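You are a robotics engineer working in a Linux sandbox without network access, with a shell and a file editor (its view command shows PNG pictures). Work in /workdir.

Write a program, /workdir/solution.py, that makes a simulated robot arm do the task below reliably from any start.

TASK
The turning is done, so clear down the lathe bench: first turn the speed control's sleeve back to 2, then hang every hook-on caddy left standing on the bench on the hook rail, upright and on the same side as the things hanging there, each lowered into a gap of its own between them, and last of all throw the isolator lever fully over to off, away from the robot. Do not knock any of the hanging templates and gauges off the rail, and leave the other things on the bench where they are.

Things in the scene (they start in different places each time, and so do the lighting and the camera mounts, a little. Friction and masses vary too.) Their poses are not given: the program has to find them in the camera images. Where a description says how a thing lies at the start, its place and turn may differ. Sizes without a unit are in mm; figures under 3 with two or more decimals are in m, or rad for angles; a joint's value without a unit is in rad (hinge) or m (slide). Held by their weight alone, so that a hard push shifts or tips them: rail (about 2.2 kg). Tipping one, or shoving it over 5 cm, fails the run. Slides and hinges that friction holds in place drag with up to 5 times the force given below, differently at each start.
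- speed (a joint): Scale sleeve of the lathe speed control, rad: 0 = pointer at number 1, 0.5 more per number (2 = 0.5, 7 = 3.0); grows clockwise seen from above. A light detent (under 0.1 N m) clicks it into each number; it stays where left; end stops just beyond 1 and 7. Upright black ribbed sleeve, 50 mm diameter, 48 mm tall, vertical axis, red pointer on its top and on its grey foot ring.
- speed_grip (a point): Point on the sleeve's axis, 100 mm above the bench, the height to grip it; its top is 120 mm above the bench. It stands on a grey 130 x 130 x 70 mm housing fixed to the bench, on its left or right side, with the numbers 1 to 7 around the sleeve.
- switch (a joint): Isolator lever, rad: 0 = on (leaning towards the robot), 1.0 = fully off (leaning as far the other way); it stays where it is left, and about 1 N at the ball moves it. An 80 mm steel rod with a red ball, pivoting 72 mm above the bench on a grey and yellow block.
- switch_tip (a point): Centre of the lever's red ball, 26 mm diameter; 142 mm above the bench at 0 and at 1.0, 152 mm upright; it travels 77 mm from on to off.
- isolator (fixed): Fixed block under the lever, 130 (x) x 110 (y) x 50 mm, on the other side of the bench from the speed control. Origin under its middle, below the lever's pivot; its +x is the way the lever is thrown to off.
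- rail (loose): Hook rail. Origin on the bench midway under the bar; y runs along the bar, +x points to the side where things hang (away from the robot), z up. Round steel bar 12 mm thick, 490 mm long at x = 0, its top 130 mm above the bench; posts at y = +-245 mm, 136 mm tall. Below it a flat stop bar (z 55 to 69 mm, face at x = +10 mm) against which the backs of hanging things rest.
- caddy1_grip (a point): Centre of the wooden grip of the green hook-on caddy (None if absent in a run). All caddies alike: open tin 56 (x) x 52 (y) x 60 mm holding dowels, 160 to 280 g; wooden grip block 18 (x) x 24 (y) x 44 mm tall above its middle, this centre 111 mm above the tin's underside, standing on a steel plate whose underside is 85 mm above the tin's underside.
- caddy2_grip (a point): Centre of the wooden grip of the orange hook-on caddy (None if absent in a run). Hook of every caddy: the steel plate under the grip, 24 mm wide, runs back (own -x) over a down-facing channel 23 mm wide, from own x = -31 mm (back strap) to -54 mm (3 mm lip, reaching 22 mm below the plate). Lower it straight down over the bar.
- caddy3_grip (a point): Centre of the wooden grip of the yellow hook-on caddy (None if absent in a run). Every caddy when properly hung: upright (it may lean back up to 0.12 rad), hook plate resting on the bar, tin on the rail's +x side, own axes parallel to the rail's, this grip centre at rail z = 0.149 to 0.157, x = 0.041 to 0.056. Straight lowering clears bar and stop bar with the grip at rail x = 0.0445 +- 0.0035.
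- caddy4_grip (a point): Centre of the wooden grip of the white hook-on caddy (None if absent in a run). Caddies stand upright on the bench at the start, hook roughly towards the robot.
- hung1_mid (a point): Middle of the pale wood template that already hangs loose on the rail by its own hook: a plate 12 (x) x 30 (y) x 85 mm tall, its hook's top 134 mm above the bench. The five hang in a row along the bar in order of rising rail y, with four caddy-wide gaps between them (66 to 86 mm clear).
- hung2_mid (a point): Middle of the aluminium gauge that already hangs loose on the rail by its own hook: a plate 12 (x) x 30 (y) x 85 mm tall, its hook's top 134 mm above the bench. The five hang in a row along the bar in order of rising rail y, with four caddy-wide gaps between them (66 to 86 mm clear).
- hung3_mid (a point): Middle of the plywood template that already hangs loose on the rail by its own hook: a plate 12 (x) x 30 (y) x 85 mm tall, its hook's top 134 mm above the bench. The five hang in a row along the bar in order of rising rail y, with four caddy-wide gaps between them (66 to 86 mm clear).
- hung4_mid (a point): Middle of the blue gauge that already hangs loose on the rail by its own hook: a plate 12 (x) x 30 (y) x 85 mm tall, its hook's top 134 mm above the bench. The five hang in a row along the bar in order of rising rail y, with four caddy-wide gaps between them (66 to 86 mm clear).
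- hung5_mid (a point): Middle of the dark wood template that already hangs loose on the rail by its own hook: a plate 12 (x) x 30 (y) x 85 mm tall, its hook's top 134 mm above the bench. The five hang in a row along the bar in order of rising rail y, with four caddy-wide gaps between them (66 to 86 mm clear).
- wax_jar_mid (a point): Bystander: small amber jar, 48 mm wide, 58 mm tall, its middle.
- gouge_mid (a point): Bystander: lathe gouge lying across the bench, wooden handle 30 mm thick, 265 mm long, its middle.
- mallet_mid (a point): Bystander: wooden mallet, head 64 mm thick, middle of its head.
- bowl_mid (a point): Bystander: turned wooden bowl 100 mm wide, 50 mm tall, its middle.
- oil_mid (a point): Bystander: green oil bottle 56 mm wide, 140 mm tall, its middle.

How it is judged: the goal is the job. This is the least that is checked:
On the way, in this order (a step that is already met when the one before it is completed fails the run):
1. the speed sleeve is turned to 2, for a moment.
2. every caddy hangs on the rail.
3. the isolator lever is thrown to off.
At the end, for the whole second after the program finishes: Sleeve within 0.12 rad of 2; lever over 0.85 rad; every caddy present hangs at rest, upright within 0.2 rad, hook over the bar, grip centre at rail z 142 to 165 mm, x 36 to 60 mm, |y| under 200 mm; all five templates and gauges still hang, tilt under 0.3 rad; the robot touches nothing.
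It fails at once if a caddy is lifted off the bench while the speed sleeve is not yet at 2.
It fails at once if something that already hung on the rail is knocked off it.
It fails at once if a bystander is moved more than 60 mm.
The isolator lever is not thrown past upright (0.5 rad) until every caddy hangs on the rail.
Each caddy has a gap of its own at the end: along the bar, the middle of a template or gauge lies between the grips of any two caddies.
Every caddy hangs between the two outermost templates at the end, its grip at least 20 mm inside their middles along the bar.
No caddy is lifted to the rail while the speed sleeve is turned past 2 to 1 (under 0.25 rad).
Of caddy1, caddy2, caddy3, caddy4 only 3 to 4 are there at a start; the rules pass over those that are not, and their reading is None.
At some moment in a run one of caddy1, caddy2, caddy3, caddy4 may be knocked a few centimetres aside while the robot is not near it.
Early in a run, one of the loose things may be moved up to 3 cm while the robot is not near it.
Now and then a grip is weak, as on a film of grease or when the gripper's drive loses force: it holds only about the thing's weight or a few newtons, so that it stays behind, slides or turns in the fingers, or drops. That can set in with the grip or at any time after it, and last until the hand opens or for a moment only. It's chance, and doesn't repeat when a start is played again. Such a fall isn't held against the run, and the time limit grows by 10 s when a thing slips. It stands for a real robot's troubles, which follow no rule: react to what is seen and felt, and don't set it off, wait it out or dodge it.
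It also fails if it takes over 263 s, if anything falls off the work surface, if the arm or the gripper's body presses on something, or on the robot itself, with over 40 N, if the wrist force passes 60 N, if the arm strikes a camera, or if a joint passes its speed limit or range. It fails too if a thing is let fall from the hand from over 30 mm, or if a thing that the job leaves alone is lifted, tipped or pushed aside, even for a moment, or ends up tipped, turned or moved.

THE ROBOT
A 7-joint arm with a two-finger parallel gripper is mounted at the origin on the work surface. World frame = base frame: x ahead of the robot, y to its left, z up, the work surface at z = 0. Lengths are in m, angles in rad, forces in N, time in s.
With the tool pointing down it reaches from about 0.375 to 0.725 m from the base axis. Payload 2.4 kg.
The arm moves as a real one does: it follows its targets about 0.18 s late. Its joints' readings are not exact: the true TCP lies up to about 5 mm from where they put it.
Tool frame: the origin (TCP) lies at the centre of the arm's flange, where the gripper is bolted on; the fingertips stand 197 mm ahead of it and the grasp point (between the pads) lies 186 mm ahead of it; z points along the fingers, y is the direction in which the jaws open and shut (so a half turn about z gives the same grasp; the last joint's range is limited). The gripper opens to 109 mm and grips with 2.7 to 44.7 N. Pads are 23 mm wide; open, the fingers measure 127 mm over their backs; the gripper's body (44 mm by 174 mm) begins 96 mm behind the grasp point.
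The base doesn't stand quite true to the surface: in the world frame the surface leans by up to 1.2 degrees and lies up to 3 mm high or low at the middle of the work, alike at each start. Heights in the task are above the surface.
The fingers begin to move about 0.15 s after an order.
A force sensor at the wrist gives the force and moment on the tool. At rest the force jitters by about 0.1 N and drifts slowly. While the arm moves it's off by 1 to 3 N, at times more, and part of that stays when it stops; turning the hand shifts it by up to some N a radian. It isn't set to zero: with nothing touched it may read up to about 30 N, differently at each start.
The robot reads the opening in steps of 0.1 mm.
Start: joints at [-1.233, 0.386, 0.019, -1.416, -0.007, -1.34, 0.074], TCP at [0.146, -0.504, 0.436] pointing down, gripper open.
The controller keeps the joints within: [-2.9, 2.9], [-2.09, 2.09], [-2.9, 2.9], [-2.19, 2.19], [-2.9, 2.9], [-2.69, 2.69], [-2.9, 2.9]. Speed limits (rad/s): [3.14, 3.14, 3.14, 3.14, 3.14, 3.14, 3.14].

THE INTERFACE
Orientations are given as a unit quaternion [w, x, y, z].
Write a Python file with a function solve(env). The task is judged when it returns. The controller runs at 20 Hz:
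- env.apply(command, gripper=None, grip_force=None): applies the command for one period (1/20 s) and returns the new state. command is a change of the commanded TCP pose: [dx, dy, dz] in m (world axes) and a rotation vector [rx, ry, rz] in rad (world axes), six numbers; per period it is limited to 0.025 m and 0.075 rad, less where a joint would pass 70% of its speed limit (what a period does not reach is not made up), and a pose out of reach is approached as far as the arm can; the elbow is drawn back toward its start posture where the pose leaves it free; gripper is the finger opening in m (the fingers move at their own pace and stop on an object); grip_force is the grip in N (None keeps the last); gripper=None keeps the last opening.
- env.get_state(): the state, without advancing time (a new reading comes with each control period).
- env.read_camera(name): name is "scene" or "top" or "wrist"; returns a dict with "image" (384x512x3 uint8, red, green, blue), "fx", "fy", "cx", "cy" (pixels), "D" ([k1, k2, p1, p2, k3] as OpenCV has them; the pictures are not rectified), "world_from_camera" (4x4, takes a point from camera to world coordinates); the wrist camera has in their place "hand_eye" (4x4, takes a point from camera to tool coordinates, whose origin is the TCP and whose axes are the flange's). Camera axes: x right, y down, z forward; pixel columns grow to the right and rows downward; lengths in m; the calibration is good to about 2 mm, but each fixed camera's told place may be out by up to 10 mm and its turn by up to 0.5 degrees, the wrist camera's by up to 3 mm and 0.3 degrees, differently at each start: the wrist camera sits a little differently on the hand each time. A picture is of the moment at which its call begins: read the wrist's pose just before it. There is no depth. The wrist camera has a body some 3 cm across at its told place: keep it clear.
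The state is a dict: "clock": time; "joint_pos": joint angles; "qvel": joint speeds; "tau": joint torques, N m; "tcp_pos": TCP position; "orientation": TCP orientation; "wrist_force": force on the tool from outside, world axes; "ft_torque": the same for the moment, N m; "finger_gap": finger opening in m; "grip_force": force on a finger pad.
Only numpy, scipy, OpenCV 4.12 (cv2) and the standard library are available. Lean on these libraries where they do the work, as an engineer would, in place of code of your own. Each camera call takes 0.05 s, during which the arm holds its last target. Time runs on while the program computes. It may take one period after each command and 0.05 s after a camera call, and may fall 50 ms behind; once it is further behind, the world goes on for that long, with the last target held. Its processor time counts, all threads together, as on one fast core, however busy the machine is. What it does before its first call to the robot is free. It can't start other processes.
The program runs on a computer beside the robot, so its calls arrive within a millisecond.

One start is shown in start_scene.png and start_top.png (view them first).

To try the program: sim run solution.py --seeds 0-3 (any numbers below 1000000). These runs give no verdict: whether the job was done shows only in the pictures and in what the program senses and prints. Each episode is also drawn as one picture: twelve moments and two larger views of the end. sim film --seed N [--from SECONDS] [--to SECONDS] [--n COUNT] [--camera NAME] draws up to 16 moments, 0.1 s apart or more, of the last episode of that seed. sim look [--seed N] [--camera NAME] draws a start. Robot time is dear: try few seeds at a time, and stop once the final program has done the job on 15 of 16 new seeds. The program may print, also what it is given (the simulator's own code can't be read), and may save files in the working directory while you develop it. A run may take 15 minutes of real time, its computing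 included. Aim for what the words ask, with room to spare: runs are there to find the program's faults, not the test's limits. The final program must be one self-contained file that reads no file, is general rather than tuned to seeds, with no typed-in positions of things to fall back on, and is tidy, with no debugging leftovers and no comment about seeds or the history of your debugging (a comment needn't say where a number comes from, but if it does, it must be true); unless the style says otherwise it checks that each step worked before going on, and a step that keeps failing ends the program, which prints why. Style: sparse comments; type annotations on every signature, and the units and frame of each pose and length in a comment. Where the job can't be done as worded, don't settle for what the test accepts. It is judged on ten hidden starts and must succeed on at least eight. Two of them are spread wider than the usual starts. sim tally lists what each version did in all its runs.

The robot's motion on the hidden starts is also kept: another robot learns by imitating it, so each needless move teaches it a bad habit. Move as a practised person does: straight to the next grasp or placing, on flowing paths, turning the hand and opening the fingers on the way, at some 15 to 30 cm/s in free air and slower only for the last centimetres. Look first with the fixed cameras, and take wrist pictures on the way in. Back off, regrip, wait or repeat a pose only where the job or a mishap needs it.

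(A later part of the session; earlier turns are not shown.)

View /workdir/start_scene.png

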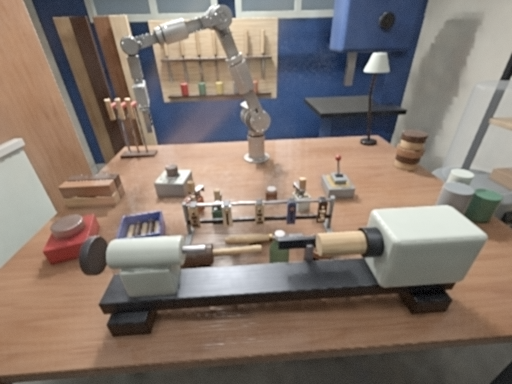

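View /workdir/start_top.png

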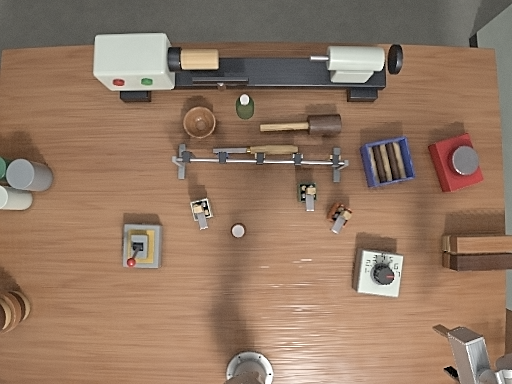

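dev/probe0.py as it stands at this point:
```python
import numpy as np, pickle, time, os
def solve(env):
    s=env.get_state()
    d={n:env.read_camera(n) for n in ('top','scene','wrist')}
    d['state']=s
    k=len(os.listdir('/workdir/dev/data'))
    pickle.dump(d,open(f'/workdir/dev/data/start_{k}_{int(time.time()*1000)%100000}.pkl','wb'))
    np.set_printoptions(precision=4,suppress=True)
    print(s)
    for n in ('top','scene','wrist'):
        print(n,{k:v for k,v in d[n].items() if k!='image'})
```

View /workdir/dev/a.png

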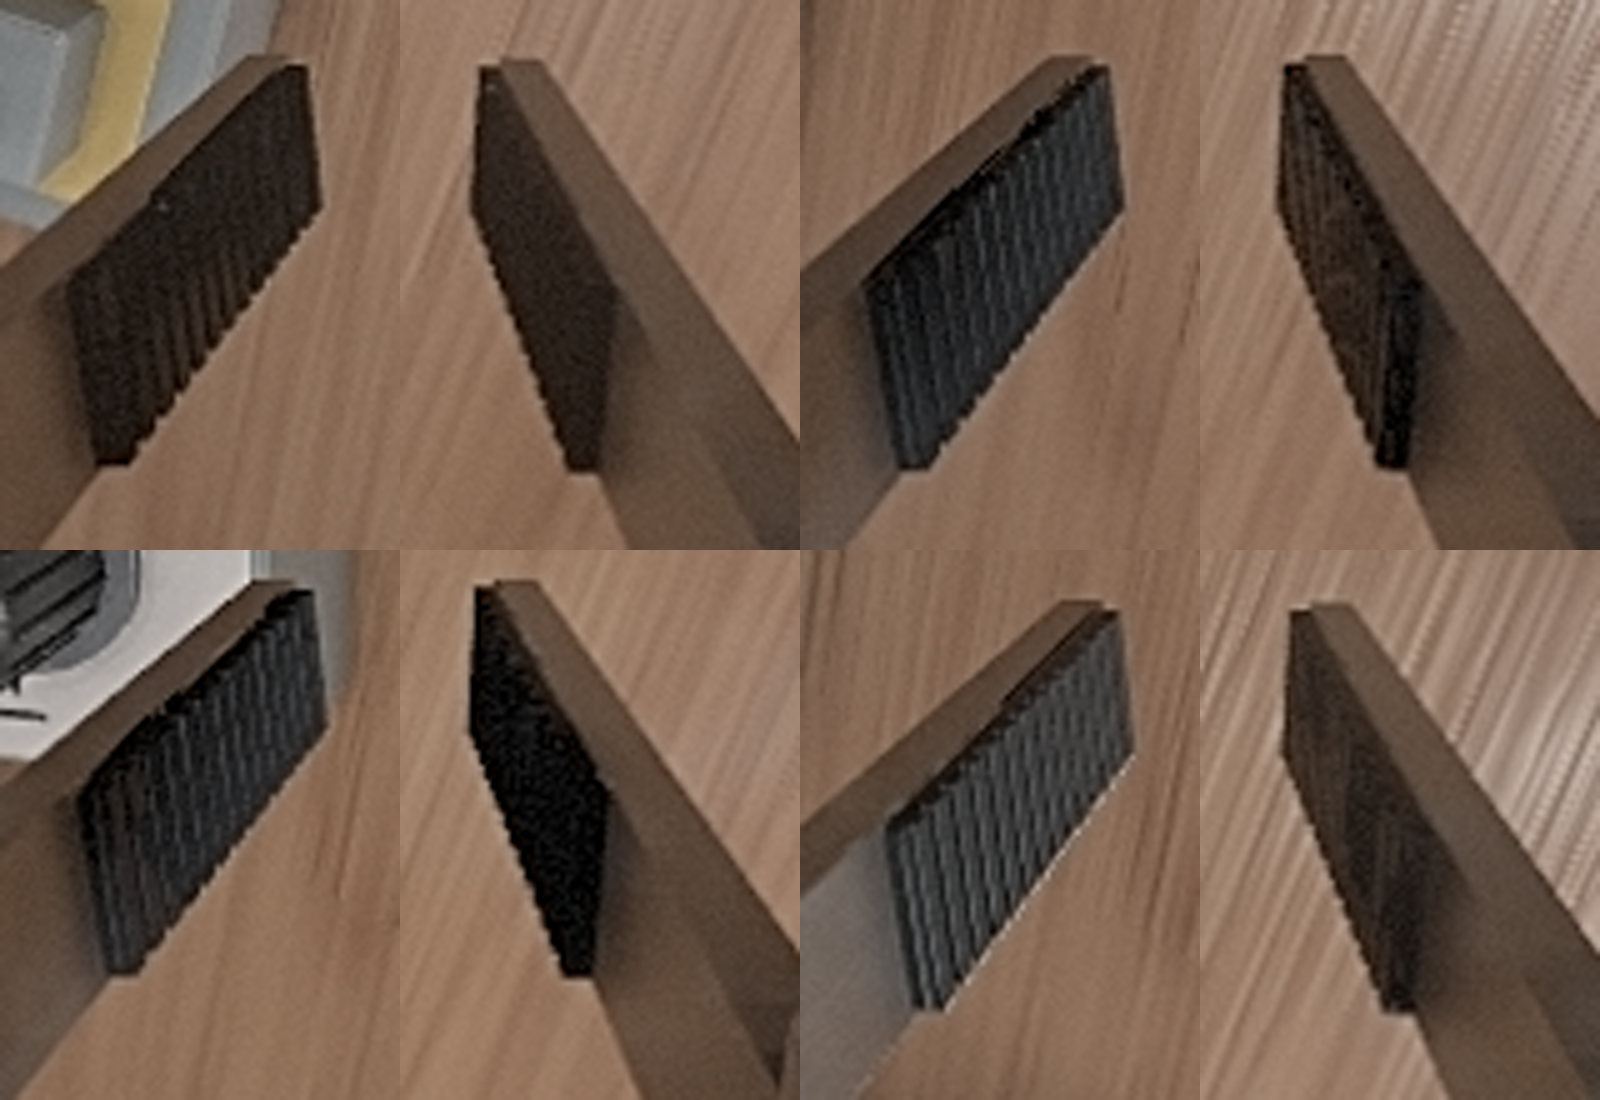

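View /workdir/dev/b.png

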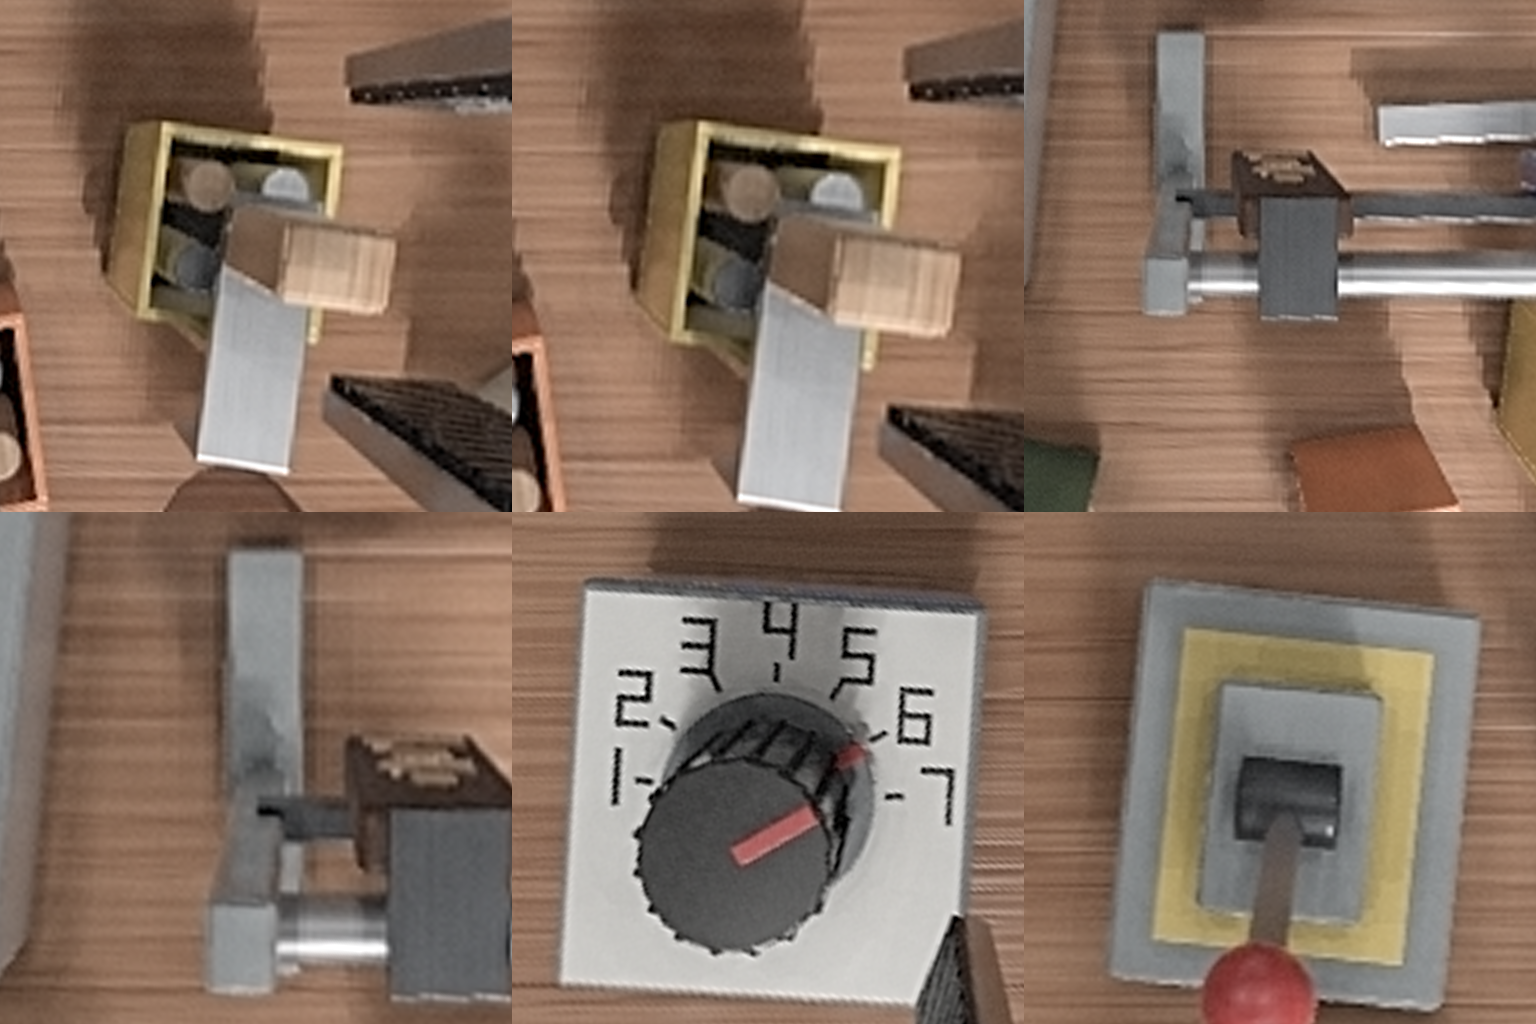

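```bash
cd /workdir; cat > dev/vision.py <<'E'
"""Clear down the lathe bench: speed to 2, caddies onto the hook rail, isolator to off.

Lengths are in m, angles in rad, forces in N and times in s unless a comment says otherwise.
A pose is a 4x4 matrix that takes the thing's own frame to the world (robot base) frame.
"""
from dataclasses import dataclass, field
from typing import Any, Callable, Optional, Sequence

import cv2
import numpy as np
from scipy.ndimage import uniform_filter1d
from scipy.signal import find_peaks
from scipy.spatial.transform import Rotation

Array = np.ndarray
MM = 1e-3


class Failure(Exception):
    """A step could not be done; the message says why."""


# ---------------------------------------------------------------- geometry

def make_pose(position: Sequence[float], yaw: float = 0.0) -> Array:
    """Upright pose; position in m and yaw in rad, both in the parent frame."""
    pose = np.eye(4)
    pose[:3, :3] = Rotation.from_rotvec([0.0, 0.0, yaw]).as_matrix()
    pose[:3, 3] = position
    return pose


def carry(pose: Array, points: Sequence) -> Array:
    """Points (m) from the pose's own frame to its parent frame."""
    return np.asarray(points, float) @ pose[:3, :3].T + pose[:3, 3]


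def yaw_of(pose: Array) -> float:
    return float(np.arctan2(pose[1, 0], pose[0, 0]))


def wrap(angle: float) -> float:
    return (angle + np.pi) % (2 * np.pi) - np.pi


def lattice(xs: Sequence[float], ys: Sequence[float]) -> Array:
    return np.array([(x, y) for x in xs for y in ys], float)


def ring(radius: float, count: int) -> Array:
    angles = np.arange(count) * 2 * np.pi / count
    return radius * np.c_[np.cos(angles), np.sin(angles)]


def border(half_x: float, half_y: float) -> Array:
    along = np.linspace(-1, 1, 5)
    return np.r_[lattice([-half_x, half_x], along * half_y), lattice(along[1:-1] * half_x, [-half_y, half_y])]


# ---------------------------------------------------------------- shapes of the things

class Shape:
    """Points on a thing's edges and the boxes that can hide them. Built in mm, kept in m, own frame."""

    def __init__(self, spacing: float) -> None:
        self.spacing = spacing
        self.points, self.tangents = np.zeros((0, 3)), np.zeros((0, 3))
        self.bulge = np.zeros(0)  # signed radius for the outline of a round bar
        self.boxes = np.zeros((0, 2, 3))

    def edge(self, start: Sequence[float], end: Sequence[float], bulge: float = 0.0) -> "Shape":
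        span = np.subtract(end, start, dtype=float)
        length = np.linalg.norm(span)
        count = max(1, round(length / self.spacing))
        self.points = np.r_[self.points, (start + np.outer((np.arange(count) + 0.5) / count, span)) * MM]
        self.tangents = np.r_[self.tangents, np.tile(span / length, (count, 1))]
        self.bulge = np.r_[self.bulge, np.full(count, bulge * MM)]
        return self

    def loop(self, corners: Array, z: float) -> "Shape":
        for a, b in zip(corners, np.roll(corners, -1, axis=0)):
            self.edge([*a, z], [*b, z])
        return self

    def rectangle(self, x0: float, x1: float, y0: float, y1: float, z: float) -> "Shape":
        return self.loop(np.array([(x0, y0), (x1, y0), (x1, y1), (x0, y1)]), z)

    def solid(self, x0: float, x1: float, y0: float, y1: float, z0: float, z1: float) -> "Shape":
        self.boxes = np.r_[self.boxes, np.array([[(x0, y0, z0), (x1, y1, z1)]]) * MM]
        return self

    def block(self, x0: float, x1: float, y0: float, y1: float, z0: float, z1: float) -> "Shape":
        return self.rectangle(x0, x1, y0, y1, z1).solid(x0, x1, y0, y1, z0, z1)

    def hides(self, eye: Array, points: Array) -> Array:
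        """Which points a box hides from the eye (m, own frame)."""
        rays = (points - eye)[:, None, :] + 1e-9
        low = (self.boxes[:, 0] + 0.3 * MM - eye) / rays
        high = (self.boxes[:, 1] - 0.3 * MM - eye) / rays
        enter, leave = np.minimum(low, high).max(2), np.maximum(low, high).min(2)
        return ((enter < leave) & (enter < 1) & (leave > 0)).any(1)


def caddy_shape() -> Shape:
    shape = Shape(3.5).block(-28, 28, -26, 26, 0, 60).rectangle(-25, 25, -23, 23, 60)
    shape.block(-57, 12, -12, 12, 85, 89).block(-9, 9, -12, 12, 89, 133).solid(-31, -28, -12, 12, 20, 85)
    for x, y in lattice([-28, 28], [-26, 26]):
        shape.edge([x, y, 5], [x, y, 55])
    return shape


def dial_shape() -> Shape:
    shape = Shape(7).rectangle(-63, 63, -63, 63, 71).loop(ring(25, 24), 120)
    return shape.solid(-22, 22, -22, 22, 70, 119)


def isolator_shape() -> Shape:
    return Shape(7).block(-65, 65, -55, 55, 0, 50).rectangle(-50, 50, -40, 40, 51).solid(-35, 35, -24, 24, 50, 64)


def rail_shape(hooks: Array) -> Shape:
    """The rail with its templates' hooks at the given rail y (m)."""
    shape = Shape(5)
    for side in (-1, 1):
        shape.edge([0, -235, 124], [0, 235, 124], 6 * side)
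        shape.block(-8, 8, 245 * side - 6, 245 * side + 6, 0, 136)
    for y in hooks / MM:
        shape.block(-11, 20, y - 10, y + 10, 116, 134)
    return shape


def pad_shape(gap: float) -> Shape:
    """Outlines of the finger pads in the tool frame, at an opening in m."""
    shape = Shape(2)
    for y in (-gap / 2 / MM, gap / 2 / MM):
        shape.edge([-10, y, 197], [10, y, 197]).edge([-11.5, y, 155], [-11.5, y, 195])
        shape.edge([11.5, y + np.sign(y) * 2, 155], [11.5, y + np.sign(y) * 2, 195])
    return shape


def hand_shape(gap: float) -> Shape:
    """The fingers and the gripper's body in the tool frame, with a margin, at an opening in m."""
    half = gap / 2 / MM
    shape = Shape(1).solid(-26, 26, -90, 90, 20, 98)
    for side in (-1, 1):
        shape.solid(-15, 15, *sorted([side * (half - 1.5), side * (half + 12)]), 90, 199)
        shape.solid(-18, 18, *sorted([side * (half + 2), side * (half + 40)]), 90, 116)
    return shape


CADDY, DIAL, ISOLATOR = caddy_shape(), dial_shape(), isolator_shape()

# Colour patterns: (height above the bench in mm, tone, points in the thing's own xy in mm).
Pattern = list[tuple[float, str, Array]]
CADDY_PATTERN: Pattern = [
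    (89, "steel", lattice(range(-52, -17, 7), [-7, 0, 7])),
    (89, "coloured", np.r_[lattice([-54, -48, -42], [-18, 18]), lattice([-63], [-8, 0, 8])]),
    (60, "dark", np.r_[lattice([-19, -10, 0, 10, 19], [-19, 19]), lattice([21], [-10, 0, 10])]),
    (133, "wood", lattice([-4, 4], [-7, 0, 7]))]
DIAL_PATTERN: Pattern = [
    (70, "steel", border(57, 57)), (70, "coloured", border(76, 76)), (120, "dark", np.r_[ring(19, 10), ring(10, 5)])]
ISOLATOR_PATTERN: Pattern = [
    (50, "steel", border(58, 48)), (50, "yellow", border(44, 34)), (142, "red", ring(6, 5) + [-38.4, 0])]
RAIL_PATTERN: Pattern = [
    (124, "grey", lattice([0], range(-240, 241, 12))),
    (124, "coloured", lattice([-17], range(-200, 201, 25))),
    (10, "steel", lattice([-45, -30, 30, 45], [-245])), (10, "steel", lattice([-45, -30, 30, 45], [245]))]


# ---------------------------------------------------------------- pictures

class View:
    """One picture with its camera's pose; `blockers` are (shape, pose) pairs that hide things in it."""

    def __init__(self, shot: dict, pose: Array, blockers: Sequence[tuple[Shape, Array]] = ()) -> None:
        self.image = cv2.GaussianBlur(shot["image"], (0, 0), 0.7)
        self.matrix = np.array([[shot["fx"], 0, shot["cx"]], [0, shot["fy"], shot["cy"]], [0, 0, 1]])
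        self.distortion = np.asarray(shot["D"], float)
        self.pose, self.blockers = pose, list(blockers)
        samples = self.image[4::8, 4::8].reshape(-1, 3).astype(np.float32)
        wooden = (samples[:, 0] > samples[:, 1]) & (samples[:, 0] > 1.25 * samples[:, 2])
        self.bench_colour = np.median(samples[wooden] if wooden.any() else samples, axis=0)

    def project(self, points: Array) -> tuple[Array, Array]:
        """Pixels of world points (m) and their derivatives (px/m, N x 2 x 3) along the world axes."""
        local = carry(np.linalg.inv(self.pose), points)
        pixels, jacobian = cv2.projectPoints(local, np.zeros(3), np.zeros(3), self.matrix, self.distortion)
        return pixels[:, 0], jacobian[:, 3:6].reshape(-1, 2, 3) @ self.pose[:3, :3].T

    def shows(self, points: Array) -> Array:
        """Which world points (m) lie in the picture, not behind a blocker."""
        local = carry(np.linalg.inv(self.pose), points)
        seen = (np.abs(local[:, :2]) < local[:, 2:] * (self.matrix[:2, 2] - 6) / self.matrix[0, 0]).all(1)
        for shape, pose in self.blockers:
            inverse = np.linalg.inv(pose)
            seen &= ~shape.hides(carry(inverse, self.pose[:3, 3]), carry(inverse, points))
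        return seen

    def plan_view(self, frame: Array, height: float, half: Sequence[int], step: float) -> Array:
        """The picture laid on the plane z = height (m) of a frame: rows along its x, columns along its y,
        `half` cells of `step` (m) to each side of its origin."""
        to_camera = np.linalg.inv(self.pose) @ frame
        corner = carry(to_camera, [-half[0] * step, -half[1] * step, height])
        homography = np.c_[to_camera[:3, 1] * step, to_camera[:3, 0] * step, corner]
        maps = cv2.initUndistortRectifyMap(self.matrix, self.distortion, np.linalg.inv(homography), np.eye(3),
                                           (2 * half[1] + 1, 2 * half[0] + 1), cv2.CV_32FC1)
        return cv2.remap(self.image, *maps, cv2.INTER_LINEAR, borderValue=self.bench_colour.tolist())

    def tone(self, colours: Array, name: str) -> Array:
        """How well each colour fits a named tone, 0 to 1, judged against the bench's colour."""
        red, green, blue = np.moveaxis(colours.astype(np.float32), -1, 0)
        bench, total = self.bench_colour, red + green + blue + 20
        light = total / (bench.sum() + 20)
        warmth = (red - blue) / total / ((bench[0] - bench[2]) / (bench.sum() + 20))
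        grey = np.clip((0.75 - np.abs(warmth)) / 0.4, 0, 1)
        tones = {
            "grey": lambda: grey,
            "coloured": lambda: 1 - 0.8 * grey,
            "steel": lambda: grey * np.clip((light - 0.45) / 0.25, 0, 1),
            "dark": lambda: (0.85 - light) / 0.35,
            "wood": lambda: np.clip((warmth - 0.2) / 0.3, 0, 1) * np.clip((light - 0.6) / 0.4, 0, 1),
            "yellow": lambda: (2 * green - red - blue) / total / 0.06,
            "red": lambda: ((red - 2 * green + blue) / total - 0.06) / 0.08}
        return np.clip(tones[name](), 0, 1).astype(np.float32)


def search(view: View, pattern: Pattern, frame: Array, reach: Sequence[float], yaws: Array,
           count: int = 1, step: float = 3 * MM) -> list[tuple[float, Array]]:
    """Best (score, pose) matches of a pattern standing on a frame's xy plane, within `reach` (m, along
    its x and y) of its origin and at the given yaws (rad) to it."""
    half = np.ceil(np.asarray(reach) / step).astype(int)
    margin = int(max(np.linalg.norm(points, axis=1).max() for _, _, points in pattern) * MM / step) + 2
    layers = [view.tone(view.plan_view(frame, z * MM, half + margin, step), tone) for z, tone, _ in pattern]
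    rows, columns = 2 * half + 1
    scores = np.ones((len(yaws), rows, columns), np.float32)
    for score, yaw in zip(scores, yaws):
        turn = np.array([[np.cos(yaw), np.sin(yaw)], [-np.sin(yaw), np.cos(yaw)]])
        for layer, (_, _, points) in zip(layers, pattern):
            cells = np.rint(points @ turn * MM / step).astype(int) + margin
            score *= sum(layer[i:i + rows, j:j + columns] for i, j in cells.tolist()) / len(cells)
    best, matches = scores.max(0), []
    for _ in range(count):
        i, j = np.unravel_index(best.argmax(), best.shape)
        offset = make_pose([(i - half[0]) * step, (j - half[1]) * step, 0], yaws[scores[:, i, j].argmax()])
        matches.append((float(best[i, j]), frame @ offset))
        cv2.circle(best, (int(j), int(i)), int(50 * MM / step), 0, -1)
    return matches


@dataclass
class Estimate:
    """A pose with its covariance over (shift in m, turn in rad), both along the world axes."""
    pose: Array
    covariance: Array
    support: float = 0.0  # share of the visible edge points that lay on an edge in the picture
    seen: int = 0  # number of visible edge points


def spread(xy: float, z: float, tilt: float, yaw: float) -> Array:
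    """Covariance from standard deviations in m and rad."""
    return np.diag(np.square([xy, xy, z, tilt, tilt, yaw]))


def edge_offsets(view: View, pixels: Array, normals: Array, reach: int) -> tuple[Array, Array]:
    """Signed distance (px) to the best colour edge along each normal, and that edge's strength (0 to 1)."""
    steps = np.arange(-reach - 2, reach + 3, dtype=np.float32)
    track = (pixels[:, None] + steps[:, None] * normals[:, None]).astype(np.float32)
    colours = cv2.remap(view.image, track, None, cv2.INTER_LINEAR, borderMode=cv2.BORDER_REPLICATE)
    lab = cv2.cvtColor(colours.astype(np.float32) / 255, cv2.COLOR_RGB2Lab) * np.float32([1, 2.5, 2.5])
    slope = np.linalg.norm(lab[:, 2:] - lab[:, :-2], axis=2)
    before, here, after = slope[:, :-2], slope[:, 1:-1], slope[:, 2:]
    strength = np.where((here >= before) & (here > after), here ** 2 / (here ** 2 + 10.0 ** 2), 0)
    pick = np.arange(len(pixels)), (strength * np.exp(-0.5 * (steps[2:-2] / reach) ** 2)).argmax(1)
    fraction = (after - before)[pick] / (2 * np.maximum((2 * here - before - after)[pick], 1e-3))
    return steps[2:-2][pick[1]] + np.clip(fraction, -0.5, 0.5), strength[pick]


def fit(view: View, shape: Shape, prior: Estimate, start: Optional[Array] = None,
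        reaches: Sequence[int] = (5, 3, 2, 2)) -> Estimate:
    """Refine a pose so that the shape's edges lie on the picture's (an iterated Kalman update)."""
    pose = (prior.pose if start is None else start).copy()
    eye = carry(np.linalg.inv(pose), view.pose[:3, 3])
    sideways = np.cross(shape.tangents, shape.points - eye)
    points = shape.points + shape.bulge[:, None] * sideways / np.linalg.norm(sideways, axis=1, keepdims=True)
    visible = ~shape.hides(eye, points) & view.shows(carry(pose, points))
    if visible.sum() < 12:
        return Estimate(prior.pose, prior.covariance)
    points, tangents = points[visible], shape.tangents[visible]
    prior_information = np.linalg.inv(prior.covariance)
    for reach in reaches:
        arms = points @ pose[:3, :3].T
        pixels, jacobian = view.project(arms + pose[:3, 3])
        along = np.einsum("nij,nj->ni", jacobian, tangents @ pose[:3, :3].T)
        normals = along[:, ::-1] * [1, -1] / np.linalg.norm(along, axis=1, keepdims=True)
        offsets, strength = edge_offsets(view, pixels, normals, reach)
        rows = np.einsum("ni,nij->nj", normals, jacobian)
        rows = np.c_[rows, np.cross(arms, rows)]
        pull = np.r_[prior.pose[:3, 3] - pose[:3, 3],
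                     Rotation.from_matrix(prior.pose[:3, :3] @ pose[:3, :3].T).as_rotvec()]
        change = np.zeros(6)
        for scale in (0.6 * reach, 0.4 * reach, 0.3 * reach):
            weights = strength / (1 + ((offsets - rows @ change) / scale) ** 2) ** 2
            information = prior_information + rows.T @ (weights[:, None] * rows)
            change = np.linalg.solve(information, rows.T @ (weights * offsets) + prior_information @ pull)
        pose[:3, 3] += change[:3]
        pose[:3, :3] = Rotation.from_rotvec(change[3:]).as_matrix() @ pose[:3, :3]
    support = np.mean((np.abs(offsets - rows @ change) < 1.0) & (strength > 0.3))
    return Estimate(pose, np.linalg.inv(information), float(support), len(points))


def find_hooks(view: View, rail: Array) -> Array:
    """Rail y (m) of the five dark template hooks, rising."""
    strip = view.plan_view(rail, 134 * MM, (6, 236), MM)
    darkness = uniform_filter1d(-strip[3:10].mean((0, 2)), 18)
    peaks, properties = find_peaks(darkness, distance=70, prominence=5)
    return (np.sort(peaks[np.argsort(-properties["prominences"])[:5]]) - 236) * MM
E
cat > dev/tl.py <<'E'
import pickle,glob,time,sys
sys.path.insert(0,'/workdir/dev')
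from vision import *
np.set_printoptions(precision=4,suppress=True,linewidth=170)
D0=pickle.load(open(glob.glob('/workdir/dev/data/start_0*')[0],'rb'))
def tcp(s):
    T=np.eye(4);T[:3,:3]=Rotation.from_quat(s['orientation'],scalar_first=True).as_matrix();T[:3,3]=s['tcp_pos'];return T
def draw(img,view,shape,pose,k=1,col=(0,255,0),off=(0,0)):
    eye=carry(np.linalg.inv(pose),view.pose[:3,3]);sw=np.cross(shape.tangents,shape.points-eye)
    p=shape.points+shape.bulge[:,None]*sw/np.linalg.norm(sw,axis=1,keepdims=True)
    v=~shape.hides(eye,p)&view.shows(carry(pose,p))
    if v.any():
        for u in view.project(carry(pose,p[v]))[0]: cv2.circle(img,tuple(np.rint(((u-off+.5)*k-.5)*16).astype(int)),14,col,-1,cv2.LINE_AA,4)
E
cat > dev/t1.py <<'E'
from tl import *
out=[]
for f in sorted(glob.glob('/workdir/dev/looks/top_*')):
    sh=dict(D0['top']);sh['image']=cv2.imread(f)[:,:,::-1].copy();v=View(sh,sh['world_from_camera']);t=time.time()
    F=make_pose([.5,0,0]);Rr=(.3,.6)
    d=search(v,DIAL_PATTERN,F,Rr,np.arange(-.75,.8,.125),2,.004);i=search(v,ISOLATOR_PATTERN,F,Rr,np.arange(-.9,.91,.1),2,.004)
    r=search(v,RAIL_PATTERN,F,(.25,.25),np.arange(-.45,.451,.015),1);c=search(v,CADDY_PATTERN,F,Rr,np.arange(-1.2,1.21,.1),6)
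    t=time.time()-t
    P=spread(.005,.002,.005,.1);im=cv2.resize(sh['image'][:,:,::-1],None,fx=2,fy=2,interpolation=cv2.INTER_CUBIC)
    ed=fit(v,DIAL,Estimate(d[0][1],P),reaches=(3,2,2));ei=fit(v,ISOLATOR,Estimate(i[0][1],P),reaches=(3,2,2))
    h=find_hooks(v,r[0][1]);er=fit(v,rail_shape(h),Estimate(r[0][1],P),reaches=(3,2,2));ec=[fit(v,CADDY,Estimate(x[1],P),reaches=(2,1,1)) for x in c]
    print(f[-7:-4],'%.2f'%t,'D %.2f %.2f %.2f I %.2f %.2f %.2f R %.2f %.2f'%(d[0][0],d[1][0],ed.support,i[0][0],i[1][0],ei.support,r[0][0],er.support),np.round(np.diff(h)*1000),' '.join('%.2f/%.2f'%(x[0],e.support) for x,e in zip(c,ec)))
E
cd dev; python3 t1.py
```

```text
p_0 0.21 D 0.61 0.37 0.90 I 0.84 0.03 0.82 R 1.00 0.71 [110. 110. 105. 103.] 0.65/0.78 0.60/0.67 0.55/0.81 0.52/0.77 0.18/0.31 0.17/0.35
p_1 0.14 D 0.47 0.34 0.84 I 0.81 0.03 0.93 R 0.98 0.87 [105. 103. 104. 107.] 0.48/0.79 0.44/0.53 0.26/0.30 0.21/0.82 0.21/0.31 0.19/0.43
100 0.15 D 0.29 0.28 0.71 I 0.55 0.02 0.97 R 0.78 0.80 [102.  98. 105. 106.] 0.58/0.74 0.46/0.56 0.44/0.82 0.36/0.66 0.20/0.23 0.18/0.34
101 0.13 D 0.57 0.38 0.93 I 0.75 0.02 0.81 R 0.69 0.50 [114. 106. 106. 108.] 0.78/0.60 0.51/0.69 0.46/0.78 0.41/0.74 0.23/0.38 0.22/0.28
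102 0.14 D 0.42 0.28 0.45 I 0.67 0.02 0.82 R 0.73 0.66 [102. 101. 104.  97.] 0.76/0.58 0.67/0.79 0.52/0.80 0.23/0.38 0.21/0.17 0.19/0.31
103 0.20 D 0.68 0.33 0.93 I 0.67 0.07 0.95 R 0.93 0.68 [108. 101. 107. 104.] 0.65/0.62 0.63/0.55 0.42/0.67 0.26/0.74 0.19/0.35 0.19/0.25
104 0.18 D 0.88 0.35 0.93 I 0.80 0.03 0.91 R 0.89 0.67 [105. 107.  99. 107.] 0.57/0.85 0.53/0.59 0.48/0.77 0.47/0.78 0.31/0.39 0.18/0.28
105 0.16 D 0.58 0.43 0.92 I 0.77 0.05 0.87 R 0.95 0.71 [107. 100. 104. 112.] 0.75/0.75 0.61/0.78 0.42/0.69 0.28/0.28 0.21/0.31 0.20/0.35
106 0.18 D 0.31 0.31 0.59 I 0.70 0.04 0.80 R 0.93 0.72 [107. 106.  94. 100.] 0.63/0.66 0.41/0.70 0.35/0.64 0.34/0.78 0.19/0.29 0.18/0.32
107 0.20 D 0.39 0.31 0.96 I 0.70 0.02 0.85 R 0.83 0.72 [104. 103.  95. 108.] 0.40/0.70 0.23/0.48 0.22/0.34 0.21/0.21 0.20/0.27 0.20/0.23
108 0.20 D 0.62 0.34 0.93 I 0.75 0.03 0.93 R 1.00 0.62 [112. 101. 106. 110.] 0.60/0.63 0.57/0.60 0.50/0.84 0.23/0.34 0.23/0.38 0.19/0.35
109 0.20 D 0.51 0.36 0.68 I 0.81 0.05 0.95 R 1.00 0.61 [104.  97. 106. 104.] 0.61/0.61 0.54/0.75 0.50/0.85 0.39/0.76 0.19/0.37 0.18/0.19
110 0.21 D 0.69 0.42 0.89 I 0.68 0.04 0.92 R 0.92 0.65 [113.  99. 110.  98.] 0.66/0.84 0.64/0.63 0.50/0.74 0.49/0.71 0.23/0.33 0.19/0.25
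111 0.22 D 0.65 0.34 0.64 I 0.79 0.07 0.93 R 0.72 0.76 [107.  97. 107. 106.] 0.71/0.76 0.61/0.65 0.42/0.63 0.29/0.80 0.29/0.36 0.20/0.39
112 0.21 D 0.62 0.43 0.93 I 0.76 0.04 0.80 R 0.87 0.82 [105. 102. 113. 100.] 0.75/0.54 0.65/0.80 0.35/0.78 0.23/0.34 0.21/0.33 0.20/0.30
113 0.21 D 0.40 0.30 0.90 I 0.78 0.04 0.82 R 0.95 0.66 [ 97. 106. 100. 111.] 0.70/0.68 0.34/0.38 0.31/0.69 0.19/0.16 0.14/0.19 0.13/0.27
114 0.20 D 0.68 0.26 0.49 I 0.82 0.06 0.90 R 0.90 0.54 [102. 109. 105. 114.] 0.72/0.59 0.68/0.63 0.41/0.54 0.22/0.29 0.20/0.41 0.19/0.37
115 0.20 D 0.63 0.35 0.90 I 0.90 0.04 0.97 R 0.90 0.64 [110. 103. 113. 101.] 0.81/0.70 0.61/0.54 0.54/0.77 0.36/0.77 0.27/0.31 0.25/0.28
116 0.21 D 0.34 0.34 0.50 I 0.45 0.01 0.84 R 0.88 0.79 [105. 109.  97.  98.] 0.60/0.71 0.56/0.80 0.49/0.76 0.41/0.64 0.18/0.37 0.16/0.16
117 0.21 D 0.70 0.32 0.92 I 0.82 0.04 0.82 R 0.90 0.67 [105. 105. 104. 105.] 0.77/0.84 0.76/0.54 0.57/0.81 0.50/0.73 0.21/0.42 0.18/0.32
118 0.19 D 0.68 0.37 0.88 I 0.84 0.07 0.91 R 0.84 0.68 [101. 104. 110. 104.] 0.71/0.67 0.68/0.82 0.58/0.50 0.57/0.63 0.19/0.19 0.19/0.17
119 0.18 D 0.44 0.31 0.53 I 0.75 0.04 0.83 R 0.85 0.84 [106. 107. 103. 107.] 0.53/0.66 0.51/0.57 0.46/0.70 0.35/0.78 0.25/0.27 0.23/0.27
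120 0.21 D 0.65 0.36 0.78 I 0.59 0.02 0.93 R 0.81 0.62 [109. 104. 104. 102.] 0.67/0.66 0.55/0.44 0.54/0.77 0.20/0.41 0.19/0.14 0.17/0.40
121 0.21 D 0.38 0.36 0.88 I 0.70 0.01 0.88 R 1.00 0.70 [ 95. 114. 103. 102.] 0.42/0.63 0.39/0.70 0.26/0.29 0.19/0.35 0.18/0.28 0.15/0.18
122 0.22 D 0.64 0.38 0.54 I 0.70 0.03 0.96 R 0.76 0.59 [ 98. 104. 107.  97.] 0.65/0.81 0.54/0.87 0.45/0.64 0.44/0.44 0.20/0.34 0.18/0.40
123 0.20 D 0.71 0.29 0.73 I 0.70 0.02 0.94 R 0.75 0.76 [109.  96. 108. 102.] 0.59/0.72 0.49/0.61 0.37/0.67 0.22/0.20 0.21/0.29 0.19/0.48
124 0.21 D 0.51 0.44 0.95 I 0.78 0.03 0.97 R 0.93 0.65 [100. 106. 109.  99.] 0.65/0.65 0.62/0.68 0.49/0.71 0.29/0.30 0.27/0.27 0.22/0.47
125 0.21 D 0.39 0.38 0.92 I 0.70 0.02 0.94 R 0.78 0.65 [101. 103. 104. 110.] 0.48/0.70 0.44/0.77 0.35/0.57 0.33/0.68 0.17/0.28 0.16/0.29
126 0.21 D 0.29 0.27 0.79 I 0.77 0.03 0.79 R 0.77 0.75 [101. 104. 105. 107.] 0.51/0.84 0.45/0.68 0.43/0.62 0.23/0.22 0.22/0.42 0.19/0.30
127 0.23 D 0.34 0.25 0.50 I 0.47 0.01 0.91 R 1.00 0.86 [ 98. 107. 104. 104.] 0.65/0.72 0.50/0.58 0.45/0.73 0.27/0.35 0.27/0.18 0.20/0.39
128 0.19 D 0.73 0.36 0.55 I 0.73 0.04 0.91 R 0.73 0.74 [101. 107.  96. 116.] 0.67/0.80 0.45/0.60 0.32/0.59 0.24/0.25 0.24/0.32 0.24/0.30
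129 0.19 D 0.59 0.40 0.71 I 0.78 0.04 0.93 R 0.77 0.72 [ 96. 110. 102. 107.] 0.53/0.87 0.50/0.59 0.41/0.87 0.32/0.63 0.20/0.27 0.19/0.43
130 0.19 D 0.61 0.40 0.65 I 0.68 0.02 0.97 R 0.89 0.62 [100.  98. 110. 101.] 0.62/0.79 0.57/0.70 0.53/0.73 0.48/0.60 0.27/0.38 0.22/0.39
131 0.19 D 0.55 0.32 0.70 I 0.64 0.03 0.77 R 0.97 0.71 [105.  97. 104. 103.] 0.67/0.76 0.60/0.63 0.49/0.76 0.40/0.71 0.23/0.31 0.19/0.30
132 0.19 D 0.64 0.48 0.94 I 0.77 0.05 0.94 R 0.92 0.71 [111. 100. 110. 102.] 0.70/0.55 0.59/0.73 0.38/0.75 0.22/0.33 0.21/0.41 0.21/0.29
133 0.19 D 0.55 0.39 0.84 I 0.55 0.02 0.71 R 0.80 0.54 [102. 107. 108.  98.] 0.54/0.72 0.40/0.51 0.37/0.81 0.20/0.25 0.15/0.18 0.15/0.35
134 0.18 D 0.80 0.30 0.92 I 0.78 0.06 0.83 R 0.85 0.59 [105. 110.  95. 113.] 0.45/0.71 0.39/0.53 0.36/0.79 0.27/0.39 0.20/0.44 0.19/0.25
135 0.19 D 0.42 0.37 0.71 I 0.45 0.01 0.83 R 0.89 0.76 [109.  99. 108. 101.] 0.59/0.76 0.47/0.53 0.45/0.69 0.33/0.31 0.22/0.56 0.16/0.31
136 0.20 D 0.53 0.36 0.85 I 0.68 0.06 0.97 R 0.73 0.54 [108. 106.  92. 104.] 0.55/0.67 0.42/0.72 0.41/0.75 0.19/0.40 0.19/0.25 0.19/0.30
137 0.18 D 0.59 0.36 0.60 I 0.64 0.03 0.83 R 0.57 0.75 [104. 104. 104. 105.] 0.58/0.61 0.57/0.75 0.49/0.81 0.19/0.15 0.17/0.23 0.17/0.34
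138 0.19 D 0.47 0.38 0.89 I 0.61 0.02 0.85 R 0.79 0.80 [106. 107. 102.  98.] 0.46/0.82 0.45/0.58 0.30/0.83 0.23/0.29 0.20/0.24 0.19/0.34
139 0.18 D 0.66 0.40 0.55 I 0.66 0.02 0.80 R 0.67 0.74 [102. 107.  97. 112.] 0.71/0.68 0.42/0.72 0.40/0.68 0.20/0.36 0.19/0.28 0.19/0.22
140 0.17 D 0.77 0.28 0.89 I 0.79 0.05 0.96 R 0.95 0.68 [112.  99. 103. 111.] 0.57/0.67 0.51/0.73 0.47/0.66 0.44/0.69 0.22/0.25 0.21/0.24
141 0.16 D 0.57 0.30 0.98 I 0.69 0.05 0.93 R 0.90 0.78 [105. 108. 105. 100.] 0.53/0.67 0.38/0.72 0.34/0.77 0.21/0.25 0.19/0.34 0.19/0.24
142 0.20 D 0.64 0.41 0.89 I 0.74 0.03 0.79 R 0.74 0.75 [110. 104. 108.  98.] 0.67/0.75 0.58/0.54 0.49/0.66 0.45/0.79 0.21/0.29 0.20/0.24
143 0.21 D 0.57 0.29 0.91 I 0.67 0.01 0.80 R 0.83 0.78 [ 99. 110. 104. 110.] 0.75/0.66 0.53/0.67 0.50/0.54 0.28/0.35 0.21/0.19 0.21/0.27
144 0.20 D 0.49 0.36 0.81 I 0.77 0.02 0.97 R 0.87 0.69 [ 98. 110. 105. 101.] 0.54/0.62 0.46/0.63 0.38/0.67 0.17/0.30 0.16/0.38 0.16/0.25
145 0.19 D 0.55 0.35 0.91 I 0.77 0.06 1.00 R 1.00 0.72 [110. 103. 101. 110.] 0.66/0.77 0.57/0.65 0.51/0.70 0.30/0.45 0.28/0.23 0.20/0.25
146 0.18 D 0.63 0.37 0.82 I 0.80 0.05 0.92 R 1.00 0.66 [109. 101.  99. 110.] 0.52/0.49 0.49/0.83 0.42/0.76 0.36/0.69 0.21/0.33 0.20/0.24
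147 0.18 D 0.53 0.30 0.69 I 0.82 0.13 0.86 R 0.92 0.75 [108. 101. 106. 104.] 0.54/0.59 0.53/0.71 0.48/0.79 0.19/0.30 0.19/0.34 0.19/0.26
148 0.20 D 0.45 0.29 0.91 I 0.83 0.03 0.97 R 0.97 0.76 [108. 103.  98. 109.] 0.61/0.75 0.58/0.71 0.46/0.58 0.38/0.77 0.29/0.38 0.16/0.32
149 0.20 D 0.45 0.31 0.65 I 0.65 0.03 0.96 R 0.92 0.85 [110. 103. 104.  99.] 0.74/0.77 0.49/0.67 0.38/0.76 0.21/0.28 0.20/0.27 0.20/0.31
150 0.20 D 0.75 0.37 0.88 I 0.69 0.07 0.97 R 0.84 0.75 [103. 105. 103. 113.] 0.63/0.51 0.47/0.72 0.43/0.79 0.35/0.33 0.35/0.65 0.23/0.26
151 0.20 D 0.32 0.29 0.69 I 0.66 0.05 0.90 R 0.61 0.79 [103.  93. 102. 109.] 0.56/0.81 0.54/0.62 0.39/0.69 0.34/0.45 0.25/0.36 0.21/0.25
152 0.21 D 0.67 0.45 0.71 I 0.69 0.04 0.95 R 0.85 0.77 [ 97. 104. 109.  96.] 0.62/0.71 0.61/0.78 0.59/0.62 0.25/0.32 0.21/0.29 0.21/0.34
153 0.22 D 0.42 0.40 0.71 I 0.45 0.03 0.96 R 0.89 0.59 [ 96. 102.  96. 104.] 0.69/0.64 0.63/0.82 0.46/0.74 0.45/0.67 0.22/0.35 0.19/0.41
154 0.19 D 0.90 0.43 0.90 I 0.79 0.02 0.90 R 0.87 0.80 [105. 108. 102.  96.] 0.54/0.63 0.54/0.77 0.49/0.74 0.47/0.83 0.32/0.37 0.22/0.35
155 0.22 D 0.62 0.33 0.92 I 0.72 0.05 0.95 R 0.94 0.69 [107. 100. 104. 111.] 0.53/0.56 0.45/0.73 0.39/0.67 0.37/0.77 0.25/0.28 0.20/0.35
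156 0.19 D 0.61 0.39 0.69 I 0.74 0.04 0.94 R 0.90 0.65 [103. 101. 110.  95.] 0.56/0.80 0.55/0.66 0.47/0.70 0.44/0.80 0.21/0.37 0.20/0.17
157 0.21 D 0.80 0.29 0.92 I 0.68 0.03 0.96 R 0.93 0.83 [109. 100. 103. 106.] 0.51/0.54 0.47/0.80 0.27/0.77 0.26/0.27 0.25/0.36 0.21/0.15
158 0.20 D 0.77 0.47 0.89 I 0.70 0.04 0.94 R 0.99 0.65 [102. 107. 105. 110.] 0.60/0.77 0.49/0.68 0.48/0.50 0.25/0.37 0.25/0.36 0.17/0.33
159 0.18 D 0.64 0.31 0.51 I 0.68 0.02 0.96 R 0.72 0.83 [104. 103. 108.  99.] 0.60/0.66 0.57/0.77 0.45/0.82 0.24/0.22 0.24/0.23 0.22/0.39
p_2 0.17 D 0.70 0.38 0.91 I 0.67 0.05 0.95 R 0.82 0.66 [ 99. 108. 100. 112.] 0.58/0.63 0.52/0.60 0.24/0.77 0.19/0.31 0.19/0.28 0.19/0.30
p_3 0.18 D 0.64 0.30 0.67 I 0.59 0.03 0.86 R 0.72 0.67 [110.  99. 101. 105.] 0.66/0.72 0.40/0.67 0.30/0.73 0.23/0.40 0.21/0.32 0.19/0.36
p_4 0.19 D 0.64 0.35 0.92 I 0.68 0.03 0.95 R 0.66 0.65 [100. 107. 101. 106.] 0.73/0.79 0.64/0.75 0.49/0.68 0.42/0.79 0.29/0.38 0.21/0.20
p_5 0.20 D 0.37 0.34 0.64 I 0.77 0.04 0.82 R 0.97 0.77 [110. 104. 101. 100.] 0.65/0.59 0.52/0.72 0.35/0.72 0.25/0.81 0.22/0.25 0.19/0.27
```

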